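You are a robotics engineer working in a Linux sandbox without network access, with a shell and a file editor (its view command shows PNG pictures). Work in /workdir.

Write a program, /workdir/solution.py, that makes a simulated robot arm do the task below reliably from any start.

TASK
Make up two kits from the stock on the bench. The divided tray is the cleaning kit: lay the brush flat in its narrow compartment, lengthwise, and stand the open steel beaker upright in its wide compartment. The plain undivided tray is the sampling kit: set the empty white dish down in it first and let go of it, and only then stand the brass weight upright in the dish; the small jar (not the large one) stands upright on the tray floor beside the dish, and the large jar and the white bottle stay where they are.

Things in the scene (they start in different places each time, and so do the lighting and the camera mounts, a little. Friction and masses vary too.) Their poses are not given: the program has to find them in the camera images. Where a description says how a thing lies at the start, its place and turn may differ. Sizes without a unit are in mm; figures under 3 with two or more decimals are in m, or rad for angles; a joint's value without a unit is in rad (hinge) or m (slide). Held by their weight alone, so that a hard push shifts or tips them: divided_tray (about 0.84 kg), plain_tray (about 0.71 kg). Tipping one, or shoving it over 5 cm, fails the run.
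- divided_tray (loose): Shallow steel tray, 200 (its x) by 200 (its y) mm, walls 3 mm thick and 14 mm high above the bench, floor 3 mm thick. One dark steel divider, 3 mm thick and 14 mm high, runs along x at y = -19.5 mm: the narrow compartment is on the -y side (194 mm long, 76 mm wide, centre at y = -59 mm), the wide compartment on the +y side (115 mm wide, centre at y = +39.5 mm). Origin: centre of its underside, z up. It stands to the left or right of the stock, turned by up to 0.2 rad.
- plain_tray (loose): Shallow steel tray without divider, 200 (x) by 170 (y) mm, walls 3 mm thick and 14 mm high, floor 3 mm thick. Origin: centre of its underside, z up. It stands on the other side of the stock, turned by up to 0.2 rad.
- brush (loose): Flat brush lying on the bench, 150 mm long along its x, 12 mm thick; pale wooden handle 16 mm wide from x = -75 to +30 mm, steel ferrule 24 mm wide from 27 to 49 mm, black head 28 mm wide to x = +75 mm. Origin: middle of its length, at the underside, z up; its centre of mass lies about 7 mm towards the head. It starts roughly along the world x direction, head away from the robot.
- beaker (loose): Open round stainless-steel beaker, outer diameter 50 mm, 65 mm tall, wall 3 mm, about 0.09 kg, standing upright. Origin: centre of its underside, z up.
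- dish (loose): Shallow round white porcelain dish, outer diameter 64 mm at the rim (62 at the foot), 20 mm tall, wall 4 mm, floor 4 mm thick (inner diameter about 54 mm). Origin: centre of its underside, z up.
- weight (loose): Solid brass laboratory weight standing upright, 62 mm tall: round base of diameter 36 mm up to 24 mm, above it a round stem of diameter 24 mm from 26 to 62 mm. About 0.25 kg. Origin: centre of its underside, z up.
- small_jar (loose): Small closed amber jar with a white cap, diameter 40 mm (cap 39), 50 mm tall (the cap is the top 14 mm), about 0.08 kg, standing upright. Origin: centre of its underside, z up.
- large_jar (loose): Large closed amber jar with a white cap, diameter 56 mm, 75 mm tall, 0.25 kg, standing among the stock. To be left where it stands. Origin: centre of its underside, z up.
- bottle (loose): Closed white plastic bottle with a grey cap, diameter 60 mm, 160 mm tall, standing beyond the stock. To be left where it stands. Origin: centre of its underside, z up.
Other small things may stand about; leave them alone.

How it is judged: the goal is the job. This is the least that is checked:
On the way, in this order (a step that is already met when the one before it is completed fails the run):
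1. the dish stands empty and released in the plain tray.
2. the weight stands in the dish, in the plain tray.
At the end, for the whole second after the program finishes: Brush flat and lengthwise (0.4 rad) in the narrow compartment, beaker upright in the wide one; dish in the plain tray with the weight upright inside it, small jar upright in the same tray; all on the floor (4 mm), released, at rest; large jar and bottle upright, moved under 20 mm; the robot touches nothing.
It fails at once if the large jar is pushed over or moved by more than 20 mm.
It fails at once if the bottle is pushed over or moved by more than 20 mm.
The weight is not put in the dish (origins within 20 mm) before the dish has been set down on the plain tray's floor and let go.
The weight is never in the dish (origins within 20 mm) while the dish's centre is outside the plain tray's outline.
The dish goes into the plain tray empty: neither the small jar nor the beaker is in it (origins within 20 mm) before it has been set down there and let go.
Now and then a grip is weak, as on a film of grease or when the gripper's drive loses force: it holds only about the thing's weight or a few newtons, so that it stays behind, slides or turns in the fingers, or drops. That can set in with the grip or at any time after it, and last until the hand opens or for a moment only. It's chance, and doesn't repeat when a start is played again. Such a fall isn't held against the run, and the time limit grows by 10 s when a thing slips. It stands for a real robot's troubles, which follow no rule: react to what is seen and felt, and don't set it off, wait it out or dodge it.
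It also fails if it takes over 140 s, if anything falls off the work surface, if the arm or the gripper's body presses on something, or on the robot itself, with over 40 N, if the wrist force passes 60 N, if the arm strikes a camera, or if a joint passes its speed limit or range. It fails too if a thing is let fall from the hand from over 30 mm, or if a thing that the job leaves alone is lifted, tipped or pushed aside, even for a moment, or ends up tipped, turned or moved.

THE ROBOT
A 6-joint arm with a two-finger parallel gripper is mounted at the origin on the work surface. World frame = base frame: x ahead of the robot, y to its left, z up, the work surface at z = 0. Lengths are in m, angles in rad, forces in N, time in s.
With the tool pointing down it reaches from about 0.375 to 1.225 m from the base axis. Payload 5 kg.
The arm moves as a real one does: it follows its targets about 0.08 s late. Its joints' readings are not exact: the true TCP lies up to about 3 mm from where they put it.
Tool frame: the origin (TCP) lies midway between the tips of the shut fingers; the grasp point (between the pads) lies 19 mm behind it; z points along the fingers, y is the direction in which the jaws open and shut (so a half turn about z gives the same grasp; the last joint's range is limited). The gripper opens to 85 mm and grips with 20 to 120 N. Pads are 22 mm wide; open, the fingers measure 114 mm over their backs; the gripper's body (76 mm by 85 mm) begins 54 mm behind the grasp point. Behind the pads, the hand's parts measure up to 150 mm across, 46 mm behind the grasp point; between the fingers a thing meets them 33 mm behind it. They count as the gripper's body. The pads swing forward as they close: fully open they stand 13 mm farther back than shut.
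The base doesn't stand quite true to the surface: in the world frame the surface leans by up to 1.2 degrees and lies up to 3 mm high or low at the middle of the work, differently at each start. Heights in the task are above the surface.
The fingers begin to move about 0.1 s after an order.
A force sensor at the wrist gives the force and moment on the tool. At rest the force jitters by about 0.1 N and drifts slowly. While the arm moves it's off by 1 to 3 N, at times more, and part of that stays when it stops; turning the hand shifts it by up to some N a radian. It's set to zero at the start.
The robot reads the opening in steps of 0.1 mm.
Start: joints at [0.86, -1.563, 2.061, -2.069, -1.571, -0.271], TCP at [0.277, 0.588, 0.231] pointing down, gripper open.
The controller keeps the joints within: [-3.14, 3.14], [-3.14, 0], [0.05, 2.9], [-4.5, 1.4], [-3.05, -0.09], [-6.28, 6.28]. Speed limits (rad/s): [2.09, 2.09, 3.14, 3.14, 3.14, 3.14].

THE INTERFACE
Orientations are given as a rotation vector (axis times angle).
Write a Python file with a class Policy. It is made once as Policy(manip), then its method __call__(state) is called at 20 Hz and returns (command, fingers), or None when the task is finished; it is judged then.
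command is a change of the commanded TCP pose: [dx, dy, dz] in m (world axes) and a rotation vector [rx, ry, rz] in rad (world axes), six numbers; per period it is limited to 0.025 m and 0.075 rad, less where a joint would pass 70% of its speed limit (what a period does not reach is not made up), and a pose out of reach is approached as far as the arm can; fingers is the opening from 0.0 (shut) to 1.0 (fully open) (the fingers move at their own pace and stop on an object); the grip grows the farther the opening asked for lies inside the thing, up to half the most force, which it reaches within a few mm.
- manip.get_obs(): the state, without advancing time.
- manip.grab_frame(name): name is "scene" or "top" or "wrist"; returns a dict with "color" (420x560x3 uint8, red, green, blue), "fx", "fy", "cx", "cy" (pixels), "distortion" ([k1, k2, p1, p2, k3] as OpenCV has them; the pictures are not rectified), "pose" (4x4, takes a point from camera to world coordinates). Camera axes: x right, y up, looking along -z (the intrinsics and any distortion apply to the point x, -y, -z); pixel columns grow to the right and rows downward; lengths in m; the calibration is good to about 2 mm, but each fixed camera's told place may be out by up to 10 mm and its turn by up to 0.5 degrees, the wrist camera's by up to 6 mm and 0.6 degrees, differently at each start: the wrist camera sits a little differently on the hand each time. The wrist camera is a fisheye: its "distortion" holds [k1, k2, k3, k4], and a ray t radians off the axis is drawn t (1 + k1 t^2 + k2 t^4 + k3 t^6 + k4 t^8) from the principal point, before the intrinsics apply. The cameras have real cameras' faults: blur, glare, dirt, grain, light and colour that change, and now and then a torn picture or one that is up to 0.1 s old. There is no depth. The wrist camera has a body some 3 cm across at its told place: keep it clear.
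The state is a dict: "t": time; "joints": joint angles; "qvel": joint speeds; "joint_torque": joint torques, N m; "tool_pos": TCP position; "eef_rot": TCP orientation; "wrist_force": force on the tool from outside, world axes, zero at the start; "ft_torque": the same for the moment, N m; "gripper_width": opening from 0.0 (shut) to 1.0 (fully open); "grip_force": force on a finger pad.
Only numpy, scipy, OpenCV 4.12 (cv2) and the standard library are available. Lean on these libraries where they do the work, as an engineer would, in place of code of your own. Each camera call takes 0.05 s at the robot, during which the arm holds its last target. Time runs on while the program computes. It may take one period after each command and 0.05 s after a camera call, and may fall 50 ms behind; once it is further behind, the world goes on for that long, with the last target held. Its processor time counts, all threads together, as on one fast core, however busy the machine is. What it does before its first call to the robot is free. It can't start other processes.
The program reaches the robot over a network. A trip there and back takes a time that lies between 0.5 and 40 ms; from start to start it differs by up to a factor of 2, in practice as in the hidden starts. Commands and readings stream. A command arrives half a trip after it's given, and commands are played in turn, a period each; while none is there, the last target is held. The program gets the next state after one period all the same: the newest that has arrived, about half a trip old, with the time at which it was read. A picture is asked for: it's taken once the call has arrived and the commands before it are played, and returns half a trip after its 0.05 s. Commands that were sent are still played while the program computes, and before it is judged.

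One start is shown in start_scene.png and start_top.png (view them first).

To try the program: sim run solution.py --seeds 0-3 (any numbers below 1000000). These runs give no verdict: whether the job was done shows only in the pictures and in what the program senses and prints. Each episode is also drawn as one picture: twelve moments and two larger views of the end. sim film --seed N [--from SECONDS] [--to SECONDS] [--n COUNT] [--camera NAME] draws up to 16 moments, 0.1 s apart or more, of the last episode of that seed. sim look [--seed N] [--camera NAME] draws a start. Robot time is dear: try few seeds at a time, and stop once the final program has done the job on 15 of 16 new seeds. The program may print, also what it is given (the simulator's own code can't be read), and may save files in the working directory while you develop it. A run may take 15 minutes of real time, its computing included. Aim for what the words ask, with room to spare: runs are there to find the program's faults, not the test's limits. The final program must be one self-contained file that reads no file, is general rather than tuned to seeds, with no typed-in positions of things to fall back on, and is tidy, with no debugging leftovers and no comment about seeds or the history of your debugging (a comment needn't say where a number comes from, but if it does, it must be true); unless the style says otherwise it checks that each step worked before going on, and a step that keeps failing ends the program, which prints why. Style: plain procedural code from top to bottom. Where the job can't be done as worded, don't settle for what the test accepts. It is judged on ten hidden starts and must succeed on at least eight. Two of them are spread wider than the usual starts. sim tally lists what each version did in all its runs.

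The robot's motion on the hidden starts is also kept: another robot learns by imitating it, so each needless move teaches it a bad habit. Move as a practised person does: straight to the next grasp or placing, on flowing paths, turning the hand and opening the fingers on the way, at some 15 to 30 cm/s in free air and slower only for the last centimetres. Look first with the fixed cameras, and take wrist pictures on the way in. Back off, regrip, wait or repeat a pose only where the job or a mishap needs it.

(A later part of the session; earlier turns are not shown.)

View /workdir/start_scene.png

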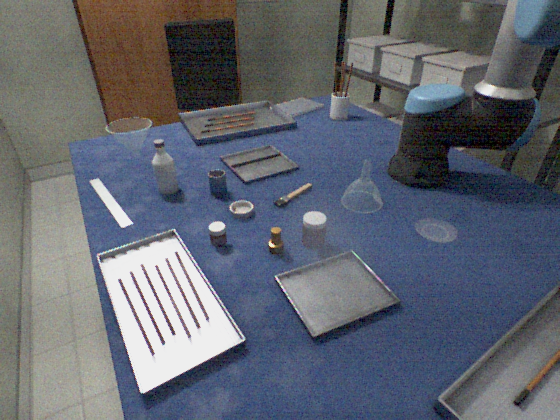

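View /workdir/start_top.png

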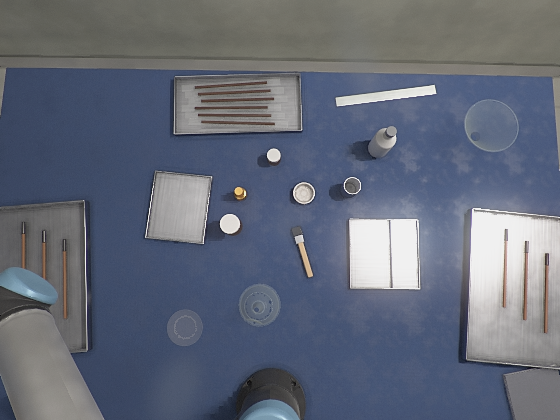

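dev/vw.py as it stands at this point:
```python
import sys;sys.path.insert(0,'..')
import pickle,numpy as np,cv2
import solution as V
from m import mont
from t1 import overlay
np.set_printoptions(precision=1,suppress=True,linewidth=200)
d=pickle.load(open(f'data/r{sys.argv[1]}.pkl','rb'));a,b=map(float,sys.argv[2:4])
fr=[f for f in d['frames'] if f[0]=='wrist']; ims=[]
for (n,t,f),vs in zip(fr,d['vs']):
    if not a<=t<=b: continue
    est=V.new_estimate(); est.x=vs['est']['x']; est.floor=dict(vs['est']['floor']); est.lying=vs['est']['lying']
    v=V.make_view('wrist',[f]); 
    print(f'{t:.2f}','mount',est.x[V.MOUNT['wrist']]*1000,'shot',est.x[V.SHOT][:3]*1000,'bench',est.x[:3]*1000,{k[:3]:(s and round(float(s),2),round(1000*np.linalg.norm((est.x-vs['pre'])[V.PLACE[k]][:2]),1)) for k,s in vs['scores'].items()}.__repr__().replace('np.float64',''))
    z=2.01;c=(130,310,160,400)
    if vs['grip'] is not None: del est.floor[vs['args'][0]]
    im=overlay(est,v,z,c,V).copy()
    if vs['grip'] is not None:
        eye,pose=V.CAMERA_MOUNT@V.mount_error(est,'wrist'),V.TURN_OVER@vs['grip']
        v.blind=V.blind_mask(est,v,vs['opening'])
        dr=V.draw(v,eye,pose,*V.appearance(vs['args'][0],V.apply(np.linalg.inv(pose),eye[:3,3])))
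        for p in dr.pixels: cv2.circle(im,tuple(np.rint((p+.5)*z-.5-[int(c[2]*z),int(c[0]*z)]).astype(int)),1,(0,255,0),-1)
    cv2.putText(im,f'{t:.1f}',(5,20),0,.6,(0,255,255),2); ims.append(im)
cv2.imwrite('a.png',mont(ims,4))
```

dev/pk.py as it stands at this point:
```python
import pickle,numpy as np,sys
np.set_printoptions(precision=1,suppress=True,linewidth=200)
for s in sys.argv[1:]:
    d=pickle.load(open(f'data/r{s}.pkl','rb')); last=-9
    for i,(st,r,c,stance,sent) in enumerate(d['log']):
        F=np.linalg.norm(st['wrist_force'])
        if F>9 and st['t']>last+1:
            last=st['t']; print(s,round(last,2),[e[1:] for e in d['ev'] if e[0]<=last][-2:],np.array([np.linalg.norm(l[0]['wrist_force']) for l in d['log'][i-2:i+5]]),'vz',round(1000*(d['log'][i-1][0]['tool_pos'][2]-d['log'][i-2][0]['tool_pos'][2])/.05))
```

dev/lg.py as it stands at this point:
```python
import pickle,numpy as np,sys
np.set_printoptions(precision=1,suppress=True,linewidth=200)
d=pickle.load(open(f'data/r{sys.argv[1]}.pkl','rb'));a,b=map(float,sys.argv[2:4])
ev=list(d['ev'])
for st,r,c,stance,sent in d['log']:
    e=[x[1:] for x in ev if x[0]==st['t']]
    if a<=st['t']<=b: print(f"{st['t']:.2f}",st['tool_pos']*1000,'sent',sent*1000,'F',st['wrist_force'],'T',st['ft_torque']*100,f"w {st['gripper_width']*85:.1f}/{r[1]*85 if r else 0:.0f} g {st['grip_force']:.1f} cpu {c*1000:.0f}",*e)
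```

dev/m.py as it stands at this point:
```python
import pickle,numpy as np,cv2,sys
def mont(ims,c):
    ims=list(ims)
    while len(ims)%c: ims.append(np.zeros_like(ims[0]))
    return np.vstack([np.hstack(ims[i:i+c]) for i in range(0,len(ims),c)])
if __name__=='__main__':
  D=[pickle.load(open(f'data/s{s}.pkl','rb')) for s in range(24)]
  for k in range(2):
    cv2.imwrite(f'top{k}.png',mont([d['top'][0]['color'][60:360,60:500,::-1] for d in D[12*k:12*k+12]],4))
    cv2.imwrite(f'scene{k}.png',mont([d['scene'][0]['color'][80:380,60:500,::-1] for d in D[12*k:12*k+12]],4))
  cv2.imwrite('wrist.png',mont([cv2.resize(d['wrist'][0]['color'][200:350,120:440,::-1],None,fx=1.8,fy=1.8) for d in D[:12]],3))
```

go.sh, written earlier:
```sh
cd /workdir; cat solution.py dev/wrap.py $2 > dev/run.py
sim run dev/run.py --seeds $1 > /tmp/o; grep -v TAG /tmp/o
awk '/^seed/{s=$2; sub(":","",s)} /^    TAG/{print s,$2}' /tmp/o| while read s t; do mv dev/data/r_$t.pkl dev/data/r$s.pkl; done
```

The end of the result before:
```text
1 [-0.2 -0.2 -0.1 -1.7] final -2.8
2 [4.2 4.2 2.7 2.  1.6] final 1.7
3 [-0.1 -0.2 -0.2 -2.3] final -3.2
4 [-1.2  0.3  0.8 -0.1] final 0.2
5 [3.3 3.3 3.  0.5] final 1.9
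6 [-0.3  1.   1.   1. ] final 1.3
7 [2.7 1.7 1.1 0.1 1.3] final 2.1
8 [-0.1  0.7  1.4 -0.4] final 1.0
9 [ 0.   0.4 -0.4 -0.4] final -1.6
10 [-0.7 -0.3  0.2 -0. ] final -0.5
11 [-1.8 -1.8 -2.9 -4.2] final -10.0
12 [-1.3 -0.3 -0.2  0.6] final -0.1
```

```bash
cd /workdir/dev; cat > inj.py <<'E'

import random as _r
_J=dict(names=_r.Random(_tm.time()).sample(['dish','weight','small_jar','beaker','brush'],2),left=0,at=None)
def INJECT(s,st,r):
    if _EV and _EV[-1][1]=='carry' and _EV[-1][2] in _J['names']:
        if _J['at'] is None: _J['at']=_EV[-1][0]+_r.Random(_tm.time()).uniform(0.0,0.9)
        if st['t']>=_J['at']:
            _J['names'].remove(_EV[-1][2]); _J['at']=None; _J['left']=3; print(f"{st['t']:.1f} INJECT drop",_EV[-1][2],np.round(st['tool_pos'],3))
    if _J['left']>0:
        _J['left']-=1; return r[0],min(1,r[1]+0.16)
    return r
E
bash go.sh 11 | grep -v drawn; python3 vw.py 11 0 10;  bash go.sh 13-16 dev/inj.py
```

```text
seed 11: ran (40.18 s, 0.47 s of it while the program computed)
  peaks (forces smoothed over 0.04 s; joint_speed as a share of its limit): {'wrist_N': 18.41, 'joint_speed': 0.37}
  printed:
    5.7 dish w=61.2 F=65 fz=0.1
    dish: it has shifted in the fingers
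    dish: it touched 10 mm early
    10.6 done dish {'inhand': [0.4151, 0.4168, 0.003, 0.0], 'touch': 0.0091, 'after': 0.6127}
    13.1 brush w=14.1 F=59 fz=4.0
    17.5 done brush {'inhand': [0.559, 0.6529, 0.003, 0.0], 'touch': -0.0037, 'after': 0.6097}
    20.0 beaker w=48.2 F=62 fz=-0.6
    23.9 done beaker {'inhand': [0.6331, 0.6331, 0.0, 0.0], 'touch': -0.0027, 'after': 0.4327}
    26.4 weight w=21.8 F=59 fz=0.0
    30.9 done weight {'inhand': [0.537, 0.5713, 0.003, 0.0], 'touch': 0.0027, 'after': 0.4281}
    34.1 small_jar w=37.1 F=60 fz=-0.5
    38.4 done small_jar {'inhand': [0.7418, 0.7418, 0.0, 0.0], 'touch': 0.0017, 'after': 0.4516}
    both kits are made up
1 run
0.00 mount [-3.1  3.9 -0.6  2.2  0.5 -0.2] shot [0. 0. 0.] bench [ -1.2 -10.6   5.1] {}
3.00 mount [-2.7  3.7 -0.5  3.7  4.5  0.6] shot [-1.2 -2.   0.6] bench [-1.9 -7.   6.1] {'div': (0.73, (2.5)), 'wei': (0.64, (3.2)), 'sma': (0.67, (4.2)), 'bea': (0.54, (2.7)), 'lar': (0.7, (2.9))}
4.45 mount [-2.3  3.3 -0.2  7.   8.2  1.9] shot [-1.2 -1.  -0. ] bench [-2.3 -4.8  7.6] {'dis': (0.68, (3.1)), 'bru': (0.71, (2.9)), 'sma': (0.71, (1.9)), 'lar': (0.74, (2.8)), 'wei': (0.45, (2.5))}
4.81 mount [-2.3  3.1 -0.   8.5  8.4  2.2] shot [-1.  -0.3  0.1] bench [-2.6 -4.5  7.8] {'dis': (0.68, (0.9)), 'bru': (0.69, (1.1)), 'sma': (0.65, (1.2)), 'lar': (None, (1.1))}
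7.01 mount [-2.3  3.1 -0.1  8.3  8.3  2.2] shot [ 0.2 -1.9  1.7] bench [-2.7 -4.2  8.2] {'pla': (None, (0.1)), 'bru': (0.65, (0.3))}
9.31 mount [-2.4  3.3 -0.   6.7  8.   2.8] shot [-0.3 -1.1  0.4] bench [-2.4 -3.4  7.2] {'pla': (None, (1.1)), 'bru': (0.72, (1.9))}
seed 13: ran (63.25 s, 1.55 s of it while the program computed)
  peaks (forces smoothed over 0.04 s; joint_speed as a share of its limit): {'wrist_N': 20.45, 'joint_speed': 0.5}
  printed:
    5.1 dish w=60.8 F=65 fz=0.9
    9.4 done dish {'inhand': [0.4588, 0.5574, 0.003, 0.0], 'touch': -0.0015, 'after': 0.613}
    12.5 beaker w=48.7 F=62 fz=-0.7
    17.0 done beaker {'inhand': [0.624, 0.6506, 0.003, 0.0], 'touch': -0.0009, 'after': 0.5175}
    19.3 brush w=13.9 F=59 fz=3.8
    20.4 INJECT drop brush [ 0.41  -0.25   0.103]
    brush: it slipped out of the fingers
    search brush [(array([ 0.375, -0.214, -3.142]), False, 0.17), (array([ 0.347, -0.21 ,  3.058]), False, 0.14), (array([ 0.431, -0.218, -3.142]), False, 0.13), (array([ 0.455, -0.218, -0.042]), False, 0.12)]
    search brush [(array([ 0.812,  0.084, -1.642]), False, 0.2), (array([ 0.812,  0.052, -1.642]), False, 0.17), (array([0.788, 0.18 , 1.558]), False, 0.16), (array([ 0.812,  0.104, -1.642]), False, 0.16)]
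    25.1 weight w=21.8 F=59 fz=-0.2
    25.6 INJECT drop weight [ 0.671 -0.163  0.077]
    weight: it slipped out of the fingers
    search weight [(array([ 0.669, -0.132,  0.   ]), False, 0.57), (array([ 0.657, -0.148, -1.942]), True, 0.21), (array([ 0.665, -0.124, -2.042]), True, 0.15), (array([ 0.649, -0.188,  1.358]), True, 0.11)]
    search brush [(array([0.86 , 0.196, 1.558]), False, 0.25), (array([0.836, 0.216, 1.558]), False, 0.25), (array([ 0.908,  0.108, -1.542]), False, 0.23), (array([ 0.892,  0.056, -1.442]), False, 0.22)]
    30.2 weight w=21.8 F=59 fz=0.4
    34.6 done weight {'inhand': [0.5383, 0.5383, 0.0, 0.0], 'touch': 0.0028, 'after': 0.5938}
    37.2 small_jar w=37.1 F=60 fz=-0.6
    40.6 done small_jar {'inhand': [0.6359, 0.6359, 0.0, 0.0], 'touch': 0.0024, 'after': 0.6877}
    brush: it is not where it was seen
    search brush [(array([ 0.891,  0.05 , -1.442]), False, 0.21), (array([0.811, 0.202, 1.558]), False, 0.2), (array([ 0.791, -0.006, -1.442]), False, 0.14), (array([0.787, 0.09 , 1.558]), False, 0.14)]
    search brush [(array([0.812, 0.196, 1.558]), False, 0.15), (array([ 0.98 , -0.4  ,  1.558]), False, 0.15), (array([ 0.884, -0.248,  1.658]), False, 0.14), (array([0.812, 0.216, 1.558]), False, 0.14)]
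    brush: the fingers stopped at 8 mm
    search brush [(array([ 0.836,  0.063, -1.542]), False, 0.25), (array([ 0.812,  0.159, -1.642]), False, 0.2), (array([0.832, 0.215, 1.558]), False, 0.19), (array([ 0.86 ,  0.063, -1.542]), False, 0.19)]
    search brush [(array([ 0.884, -0.248,  1.658]), False, 0.17), (array([ 0.912,  0.108, -1.542]), False, 0.15), (array([ 0.92 , -0.076,  0.058]), False, 0.15), (array([ 0.952,  0.008, -1.542]), False, 0.15)]
    brush: the fingers stopped at 8 mm
    search brush [(array([ 0.979, -0.181,  1.558]), False, 0.14), (array([ 0.979, -0.157,  1.558]), False, 0.14), (array([ 0.979, -0.201,  1.558]), False, 0.13), (array([ 0.983, -0.289, -1.542]), False, 0.12)]
    search brush [(array([ 0.912,  0.1  , -1.542]), False, 0.19), (array([ 0.516, -0.58 , -0.042]), False, 0.17), (array([ 0.476, -0.58 , -0.042]), False, 0.17), (array([ 0.888,  0.088, -1.542]), False, 0.15)]
    brush: the fingers stopped at 8 mm
    search brush [(array([0.785, 0.144, 1.558]), False, 0.38), (array([ 0.833,  0.048, -1.642]), False, 0.2), (array([0.785, 0.108, 1.558]), False, 0.18), (array([0.785, 0.16 , 1.558]), False, 0.18)]
    giving up: the brush is still not in place after 5 tries
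seed 14: ran (48.62 s, 0.53 s of it while the program computed)
  peaks (forces smoothed over 0.04 s; joint_speed as a share of its limit): {'wrist_N': 56.62, 'joint_speed': 0.48}
  printed:
    4.3 dish w=61.0 F=65 fz=0.7
    7.4 done dish {'inhand': [0.3853, 0.4295, -0.003, 0.0], 'touch': 0.0005, 'after': 0.5997}
    10.3 weight w=21.8 F=59 fz=0.5
    14.1 done weight {'inhand': [0.6521, 0.6521, 0.0, 0.0], 'touch': 0.0005, 'after': 0.583}
    17.2 beaker w=49.1 F=62 fz=-0.7
    18.4 INJECT drop beaker [ 0.589 -0.073  0.106]
    beaker: it slipped out of the fingers
    search beaker [(array([ 0.576, -0.129,  0.   ]), False, 0.41), (array([ 0.568, -0.137, -1.942]), True, 0.21), (array([ 0.488, -0.257,  0.158]), True, 0.18), (array([ 0.596, -0.281, -1.442]), True, 0.16)]
    23.0 beaker w=49.1 F=62 fz=-0.8
    26.2 done beaker {'inhand': [0.6357, 0.6357, 0.0, 0.0], 'touch': 0.0016, 'after': 0.5608}
    28.4 brush w=14.1 F=59 fz=2.5
    brush: the grip is weak, taking it afresh
    29.5 brush w=14.1 F=59 fz=4.2
    30.4 INJECT drop brush [ 0.583 -0.187  0.104]
    brush: it slipped out of the fingers
    search brush [(array([ 0.548, -0.273,  0.058]), False, 0.48), (array([ 0.504, -0.277, -3.142]), False, 0.39), (array([ 0.572, -0.273, -0.042]), False, 0.32), (array([ 0.552, -0.349, -3.042]), False, 0.26)]
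    34.4 small_jar w=37.1 F=60 fz=-0.5
    38.8 done small_jar {'inhand': [0.6942, 0.6942, 0.0, 0.0], 'touch': 0.0011, 'after': 0.7252}
    43.6 brush w=14.3 F=63 fz=8.1
    46.8 done brush {'inhand': [0.5676, 0.6272, -0.003, 0.0], 'touch': -0.0014, 'after': 0.4825}
    both kits are made up
seed 15: ran (49.28 s, 0.53 s of it while the program computed)
  peaks (forces smoothed over 0.04 s; joint_speed as a share of its limit): {'wrist_N': 18.11, 'joint_speed': 0.4}
  printed:
    5.2 dish w=60.1 F=65 fz=-0.4
    9.1 done dish {'inhand': [0.4382, 0.478, 0.003, 0.0], 'touch': 0.0009, 'after': 0.5294}
    11.8 beaker w=49.0 F=62 fz=-0.8
    12.5 INJECT drop beaker [ 0.432 -0.1    0.083]
    beaker: it slipped out of the fingers
    search beaker [(array([ 0.436, -0.042,  0.   ]), False, 0.58), (array([ 0.424, -0.054, -2.142]), True, 0.29), (array([ 0.412, -0.082, -2.142]), True, 0.23), (array([0.288, 0.078, 0.758]), True, 0.21)]
    17.1 beaker w=49.0 F=62 fz=-0.9
    21.4 done beaker {'inhand': [0.5473, 0.5473, 0.0, 0.0], 'touch': -0.0013, 'after': 0.5086}
    23.7 brush w=14.1 F=59 fz=3.0
    24.1 INJECT drop brush [0.482 0.11  0.04 ]
    brush: it slipped out of the fingers
    search brush [(array([0.462, 0.138, 0.058]), False, 0.55), (array([0.486, 0.142, 0.058]), False, 0.31), (array([0.358, 0.218, 2.958]), False, 0.14), (array([0.446, 0.278, 2.858]), False, 0.12)]
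    28.2 weight w=21.8 F=59 fz=0.1
    32.3 done weight {'inhand': [0.6682, 0.731, 0.003, 0.0], 'touch': 0.0042, 'after': 0.6354}
    35.8 small_jar w=37.1 F=60 fz=-0.3
    40.2 done small_jar {'inhand': [0.7597, 0.7597, 0.0, 0.0], 'touch': 0.0048, 'after': 0.7534}
    44.3 brush w=13.9 F=59 fz=3.9
    47.5 done brush {'inhand': [0.6025, 0.6519, 0.006, 0.0], 'touch': -0.0025, 'after': 0.6845}
    both kits are made up
seed 16: ran (49.68 s, 0.48 s of it while the program computed)
  peaks (forces smoothed over 0.04 s; joint_speed as a share of its limit): {'wrist_N': 21.66, 'joint_speed': 0.46}
  printed:
    5.0 beaker w=47.9 F=62 fz=-0.8
    8.7 done beaker {'inhand': [0.591, 0.591, 0.0, 0.0], 'touch': 0.0011, 'after': 0.4684}
    11.2 brush w=14.1 F=59 fz=2.2
    brush: the grip is weak, taking it afresh
    12.3 brush w=14.1 F=59 fz=3.7
    16.2 done brush {'inhand': [0.6169, 0.6169, 0.0, 0.0], 'touch': -0.0001, 'after': 0.6806}
    18.8 dish w=60.4 F=65 fz=0.0
    19.2 INJECT drop dish [ 0.484 -0.083  0.034]
    dish: it slipped out of the fingers
    search dish [(array([ 0.483, -0.065,  0.   ]), False, 0.45), (array([ 0.495, -0.177,  0.   ]), False, 0.2), (array([ 0.359, -0.173,  0.   ]), False, 0.11), (array([0.463, 0.055, 0.   ]), False, 0.09)]
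    23.6 dish w=60.4 F=65 fz=0.7
    dish: the grip is weak, taking it afresh
    24.9 dish w=60.1 F=65 fz=-0.6
    29.3 done dish {'inhand': [0.4664, 0.4664, 0.0, 0.0], 'touch': 0.0002, 'after': 0.6425}
    32.2 weight w=21.8 F=59 fz=0.3
    36.1 done weight {'inhand': [0.6312, 0.6476, 0.003, 0.0], 'touch': 0.0001, 'after': 0.6222}
    38.9 small_jar w=37.1 F=60 fz=-0.8
    39.7 INJECT drop small_jar [0.48  0.138 0.076]
    small_jar: it slipped out of the fingers
    search small_jar [(array([0.451, 0.188, 0.   ]), False, 0.52), (array([0.431, 0.168, 1.058]), True, 0.15), (array([0.451, 0.188, 0.758]), True, 0.09), (array([0.475, 0.216, 0.   ]), False, 0.09)]
    44.4 small_jar w=37.1 F=60 fz=-0.8
    47.9 done small_jar {'inhand': [0.7434, 0.7434, 0.0, 0.0], 'touch': 0.0013, 'after': 0.6584}
    both kits are made up
seed 13 drawn, picture: /workdir/pics/film_58_13.png
seed 14 drawn, picture: /workdir/pics/film_58_14.png
seed 15 drawn, picture: /workdir/pics/film_58_15.png
seed 16 drawn, picture: /workdir/pics/film_58_16.png
4 run
```

```bash
cd /workdir/dev; python3 pk.py 14 | grep -v let_go; python3 lg.py 14 42.5 43.7 | cut -c1-150; cat > rv.py <<'E'
import pickle,numpy as np,cv2,sys
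from m import mont
ims=[]
for a in sys.argv[1:]:
    s,t0=a.split(':'); d=pickle.load(open(f'data/r{s}.pkl','rb'))
    t=[f[1] for f in d['frames'] if f[0]=='scene' and f[1]>float(t0)][0]
    for n in('top','scene','wrist'): ims.append([f[2]['color'][...,::-1] for f in d['frames'] if f[0]==n and f[1]==t][0])
cv2.imwrite('b.png',mont(ims,3))
E
python3 rv.py 13:20 14:30; python3 vw.py 11 0 11 >/dev/null
```

View /workdir/dev/b.png

View /workdir/dev/a.png

```text
14 43.15 [('approach', 'brush'), ('close_on', 'brush')] [ 0.5  4.6 20.7 45.3 54.5 57.6 54.3] vz -14
42.50 [ 556.8 -272.8   18.7] sent [ 556.8 -272.8   16.7] F [-0.   0.2 -0.1] T [-0.7  4.2 -0.3] w 44.0/44 g 0.0 cpu 0
42.55 [ 556.8 -272.8   17.9] sent [ 556.8 -272.8   15.9] F [-0.4  0.5  0. ] T [ 1.1  4.2 -0.1] w 44.0/44 g 0.0 cpu 0
42.60 [ 556.8 -272.8   17.1] sent [ 556.9 -272.8   15.1] F [0.1 0.2 0.1] T [-0.1  4.1 -0.6] w 44.0/44 g 0.0 cpu 0
42.65 [ 556.8 -272.8   16.3] sent [ 556.9 -272.8   14.3] F [-0.2 -0.1 -0.3] T [-1.3  3.3  0.7] w 44.0/44 g 0.0 cpu 0
42.70 [ 556.8 -272.8   15.5] sent [ 556.9 -272.7   13.5] F [-0.  -0.4 -0. ] T [-0.6  5.1 -0.3] w 44.0/44 g 0.0 cpu 0
42.75 [ 556.9 -272.8   14.7] sent [ 556.9 -272.7   12.7] F [-0.  -0.2 -0.3] T [ 0.4  4.4 -0.2] w 44.0/44 g 0.0 cpu 0
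42.80 [ 556.9 -272.8   13.9] sent [ 556.9 -272.7   11.9] F [ 0.1  0.1 -0.4] T [-0.1  4.4 -0.4] w 44.0/44 g 0.0 cpu 0
42.85 [ 556.9 -272.7   13.1] sent [ 556.9 -272.7   11.1] F [ 0.3 -0.2  0.2] T [-0.4  3.6  1.3] w 44.0/44 g 0.0 cpu 0
42.90 [ 556.9 -272.7   12.3] sent [ 557.  -272.7   10.3] F [ 0.4 -0.4 -0.3] T [-0.2  3.4 -0.2] w 44.0/44 g 0.0 cpu 0
42.95 [ 556.9 -272.7   11.5] sent [ 557.  -272.7    9.5] F [ 0.  -0.1  0.1] T [-0.3  3.3  0.4] w 44.0/44 g 0.0 cpu 0
43.00 [ 556.9 -272.7   10.7] sent [ 557.  -272.6    8.9] F [ 0.1 -0.3 -0. ] T [-0.5  4.2 -0.5] w 44.0/44 g 0.0 cpu 0
43.05 [ 557.  -272.7    9.9] sent [ 557.  -272.6    8.4] F [-0.4  0.2 -0.3] T [-0.3  3.7 -0.2] w 44.0/18 g 0.0 cpu 0 ('close_on', 'brush')
43.10 [ 557.  -272.6    9.2] sent [ 557.  -272.6    8.1] F [-0.5  0.5  4.5] T [23.4 17.9  1. ] w 44.0/18 g 2.6 cpu 0
43.15 [ 557.1 -272.8    8.9] sent [ 557.  -272.6    7.9] F [-6.7  3.8 19.2] T [166.3 185.   23. ] w 44.0/18 g 9.7 cpu 0
43.20 [ 557.7 -272.7    9. ] sent [ 557.  -272.6    7.9] F [-1.  15.5 42.6] T [560.1  11.5   8.9] w 38.3/16 g 21.8 cpu 1
43.25 [ 558.6 -273.1    9.6] sent [ 557.  -272.6    8. ] F [ 0.2 17.2 51.7] T [619.1 -22.3   7.2] w 31.0/14 g 25.9 cpu 0
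43.30 [ 559.1 -273.3   10. ] sent [ 557.  -272.6    8.1] F [ 1.4 18.5 54.5] T [630.1 -54.6   4. ] w 23.6/12 g 27.8 cpu 0
43.35 [ 559.4 -273.5   10.3] sent [ 557.  -272.6    8.5] F [ 0.9 14.1 52.4] T [492.6 -52.1   2.2] w 16.9/10 g 26.3 cpu 0
43.40 [ 559.4 -273.6   10.5] sent [ 557.  -272.6    9.2] F [ 1.9 15.9 49.1] T [529.3 -77.    2.1] w 14.9/8 g 58.2 cpu 0
43.45 [ 559.3 -273.5   10.7] sent [ 557.  -272.6   10. ] F [ 4.7 14.  41.9] T [ 472.7 -152.6   -3.6] w 14.5/8 g 72.0 cpu 1
43.50 [ 559.2 -273.5   11. ] sent [ 557.  -272.6   10.8] F [ 6.6  8.7 30.1] T [ 292.6 -192.2   -9.4] w 14.3/8 g 69.0 cpu 0
43.55 [ 558.8 -273.5   11.4] sent [ 556.9 -272.6   11.4] F [ 5.8  3.3 17.8] T [ 123.4 -164.1  -11.8] w 14.3/8 g 65.5 cpu 0
43.60 [ 558.3 -273.4   11.6] sent [ 556.9 -272.6   12.1] F [ 3.3 -0.5  8.1] T [  4.7 -86.9  -7.7] w 14.3/8 g 62.6 cpu 1
43.65 [ 557.7 -273.1   11.8] sent [ 556.9 -272.6   13.6] F [ 1.7 -0.9  1.4] T [-19.  -35.9  -2.6] w 14.3/8 g 59.6 cpu 0
43.70 [ 557.2 -272.8   12.1] sent [ 556.8 -272.6   16.7] F [-0.1  0.2 -1.2] T [1.8 7.8 1.2] w 14.3/8 g 58.3 cpu 0
```

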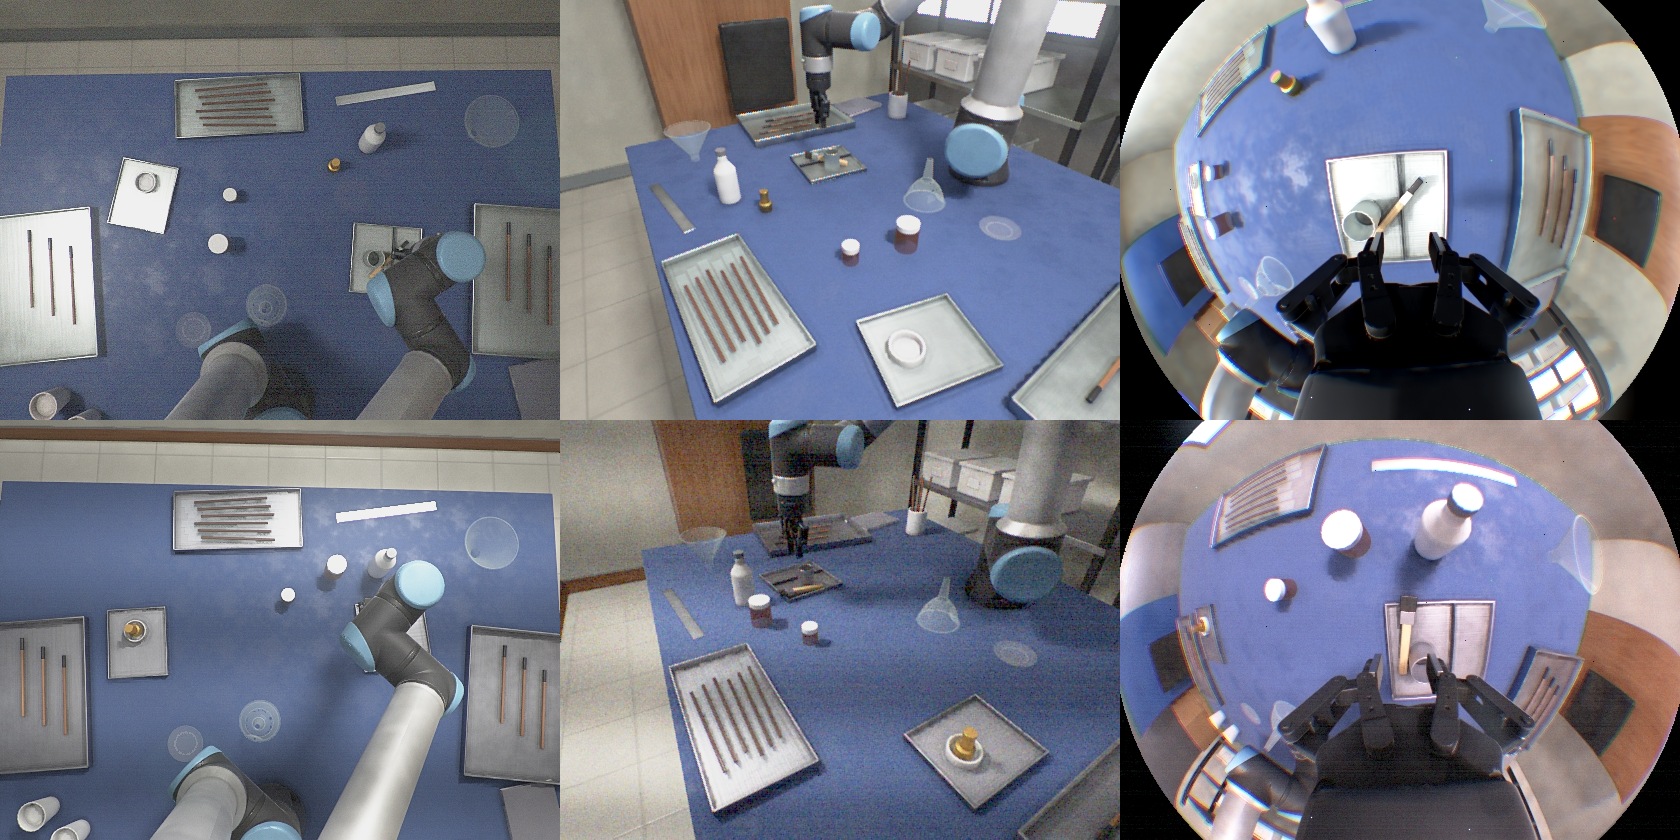

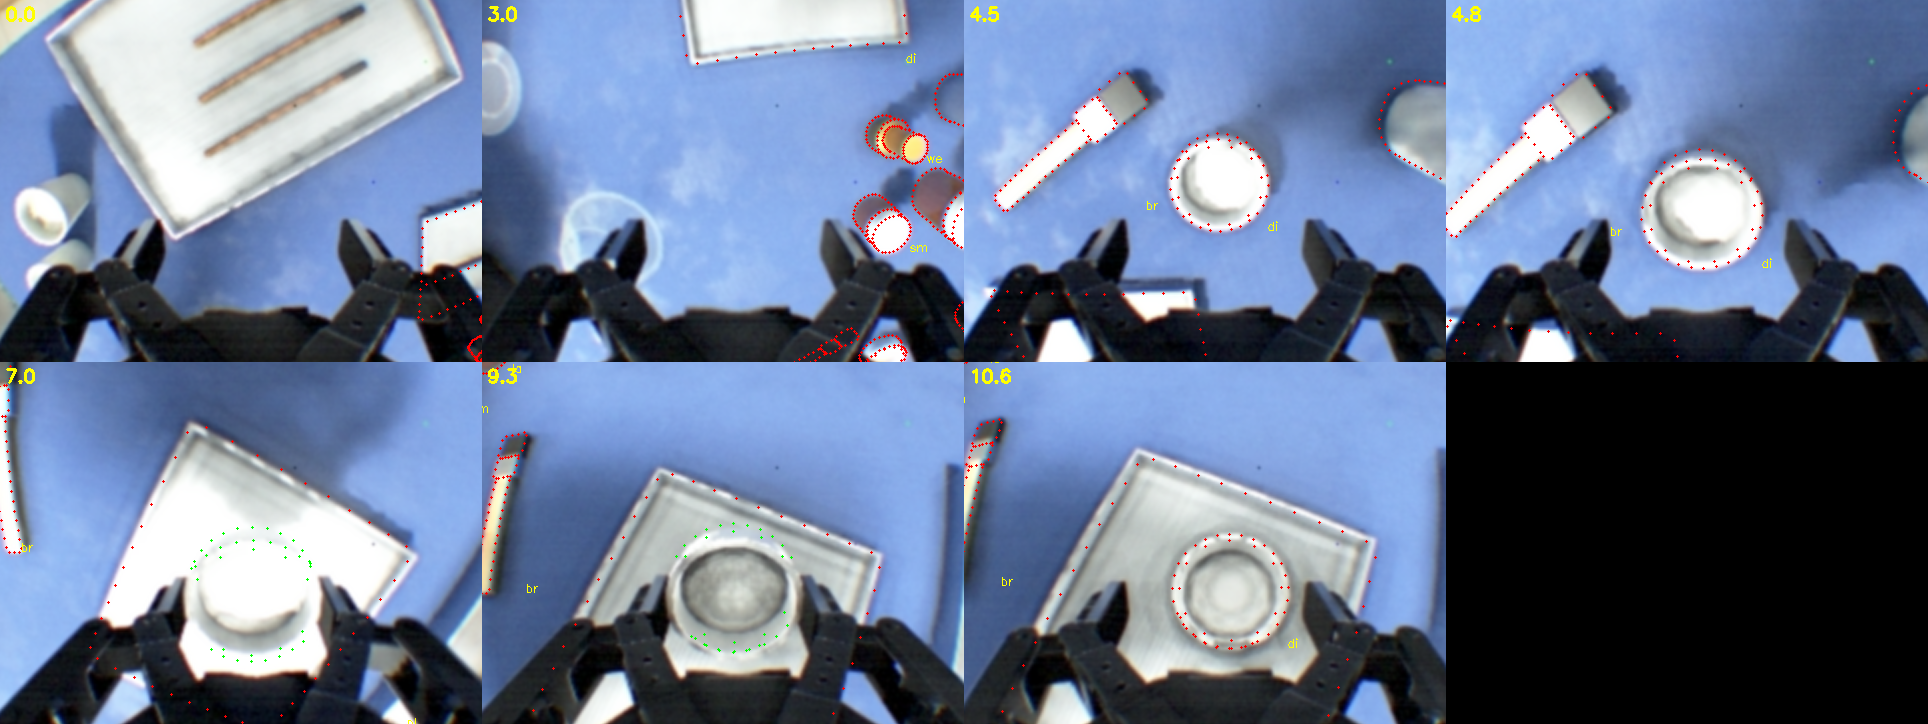

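```bash
cd /workdir/dev; python3 lg.py 11 5.0 5.8 | cut -c1-150; python3 - <<'E'
import pickle,numpy as np,glob
from scipy.spatial.transform import Rotation as R
np.set_printoptions(precision=1,suppress=True,linewidth=200)
for s in range(1,17):
    d=pickle.load(open(f'data/r{s}.pkl','rb')); T=[l[0]['t'] for l in d['log']]; o=[]
    for t,e,n in d['ev']:
        if e=='close_on':
            i=T.index(t); L=[l[0] for l in d['log'][i:i+12]]
            y=R.from_rotvec(L[0]['eef_rot']).as_matrix()[:,1]
            o.append(f"{n[:3]} z{max(l['wrist_force'][2] for l in L):.0f} y{max(abs(l['wrist_force']@y) for l in L):.0f}")
    print(s,o)
E
```

```text
5.01 [ 531.2 -251.7    9.4] sent [ 531.5 -251.5    2.2] F [-0.1 -0.8  0.1] T [-1.1 -2.5  0.7] w 85.0/85 g 0.0 cpu 0
5.06 [ 531.3 -251.5    6.3] sent [ 531.7 -251.5    0.3] F [-0.7 -0.6  0.3] T [-1.1 -1.1  0.1] w 85.0/85 g 0.0 cpu 0
5.11 [ 531.4 -251.4    3.6] sent [ 531.9 -251.5   -1.1] F [-0.7  0.1  0.3] T [-1.1 -0.2 -0.9] w 85.0/66 g 0.0 cpu 0 ('close_on', 'dish')
5.16 [ 531.6 -251.4    1.3] sent [ 532.  -251.5   -1.9] F [ 0.1  0.1 -0.3] T [-2.1 -0.2  0.9] w 85.0/66 g 0.0 cpu 0
5.21 [ 531.7 -251.4   -0.4] sent [ 532.1 -251.5   -2.2] F [-0.3  0.3 -0.4] T [-2.8 -1.1 -0.7] w 85.0/66 g 0.0 cpu 0
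5.26 [ 531.9 -251.4   -1.4] sent [ 532.1 -251.5   -2.2] F [-0.  -0.4  0.1] T [-3.3 -1.1 -0.8] w 79.5/64 g 0.0 cpu 0
5.31 [ 531.9 -251.4   -2. ] sent [ 532.1 -251.5   -2.1] F [ 0.  -0.3 -0. ] T [-2.2 -2.3 -0.7] w 72.8/62 g 0.0 cpu 0
5.36 [ 532.  -251.4   -2.2] sent [ 532.1 -251.5   -1.9] F [ 0.  -0.2 -0.3] T [-4.4 -4.4  0.7] w 66.7/60 g 0.1 cpu 1
5.41 [ 532.  -251.4   -2.2] sent [ 532.1 -251.5   -1.6] F [ 0.1 -0.4  0.4] T [-4.8 -7.6 -0.1] w 64.2/58 g 0.3 cpu 0
5.46 [ 532.3 -251.6   -1.8] sent [ 532.1 -251.5   -1.4] F [-0.8  0.7  5.5] T [30.1 26.5  0.1] w 62.5/56 g 24.4 cpu 1
5.51 [ 532.5 -251.8   -1.3] sent [ 532.1 -251.5   -1.3] F [-0.8  1.1  7.2] T [36.  24.5 -0.4] w 61.2/56 g 63.2 cpu 1
5.56 [ 532.4 -251.7   -1.2] sent [ 532.1 -251.5   -1.3] F [ 0.5 -0.5  1.5] T [-7.7 -8.6  0.3] w 61.2/56 g 64.5 cpu 0
5.61 [ 532.2 -251.6   -1.2] sent [ 532.1 -251.5   -1.3] F [-0.1 -0.5  0.5] T [-5.6 -5.8  0.4] w 61.2/56 g 64.8 cpu 0
5.66 [ 532.1 -251.5   -1.2] sent [ 532.1 -251.5   -0.9] F [ 0.2 -0.2  0.1] T [-3.  -3.7 -0.3] w 61.2/56 g 64.8 cpu 0
5.71 [ 532.1 -251.5   -1.2] sent [ 532.1 -251.5    0.5] F [ 0.1 -0.5 -0.5] T [-3.9 -3.8 -1. ] w 61.0/56 g 64.9 cpu 0
5.76 [ 532.  -251.4   -1. ] sent [ 532.1 -251.5    3.8] F [ 0.1 -0.6 -1.4] T [-2.  -0.7  0.2] w 61.0/56 g 65.0 cpu 0
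1 ['dis z6 y1', 'bru z3 y1', 'wei z2 y1', 'wei z8 y2', 'sma z1 y0', 'bea z4 y1']
2 ['bru z8 y1', 'dis z3 y0', 'wei z4 y1', 'bea z2 y1', 'bea z3 y1', 'sma z3 y0']
3 ['dis z14 y3', 'wei z2 y0', 'bea z0 y1', 'bru z8 y1', 'sma z2 y0', 'sma z3 y0']
4 ['dis z4 y1', 'bea z3 y2', 'wei z2 y2', 'sma z1 y0', 'bru z2 y1']
5 ['dis z11 y2', 'sma z1 y0', 'bea z4 y1', 'bru z2 y1', 'wei z3 y1']
6 ['bea z0 y0', 'bru z3 y1', 'dis z0 y0', 'wei z1 y1', 'sma z1 y1']
7 ['dis z9 y2', 'bea z1 y1', 'bru z2 y1', 'wei z3 y1', 'sma z1 y1']
8 ['dis z14 y2', 'sma z2 y1', 'bru z3 y1', 'bea z1 y1', 'wei z3 y1']
9 ['bea z2 y0', 'dis z3 y1', 'wei z3 y1', 'wei z3 y1', 'sma z0 y1', 'bru z2 y1']
10 ['dis z3 y0', 'bea z2 y1', 'sma z2 y1', 'bru z4 y1', 'wei z2 y1']
11 ['dis z7 y1', 'bru z6 y1', 'bea z1 y0', 'wei z2 y1', 'sma z1 y1']
12 ['bea z1 y0', 'bru z7 y1', 'dis z7 y1', 'sma z2 y0', 'wei z4 y0']
13 ['dis z8 y2', 'bea z2 y0', 'bru z6 y1', 'wei z1 y0', 'wei z2 y1', 'sma z1 y1', 'bru z11 y6', 'bru z0 y1', 'bru z0 y1']
14 ['dis z7 y2', 'wei z3 y2', 'bea z3 y1', 'bea z4 y1', 'bru z3 y1', 'bru z5 y1', 'sma z1 y0', 'bru z55 y18']
15 ['dis z0 y1', 'bea z4 y1', 'bea z4 y0', 'bru z5 y0', 'wei z2 y0', 'sma z0 y0', 'bru z5 y0']
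16 ['bea z2 y1', 'bru z3 y1', 'bru z5 y1', 'dis z10 y1', 'dis z11 y1', 'dis z6 y0', 'wei z4 y0', 'sma z2 y1', 'sma z3 y0']
```

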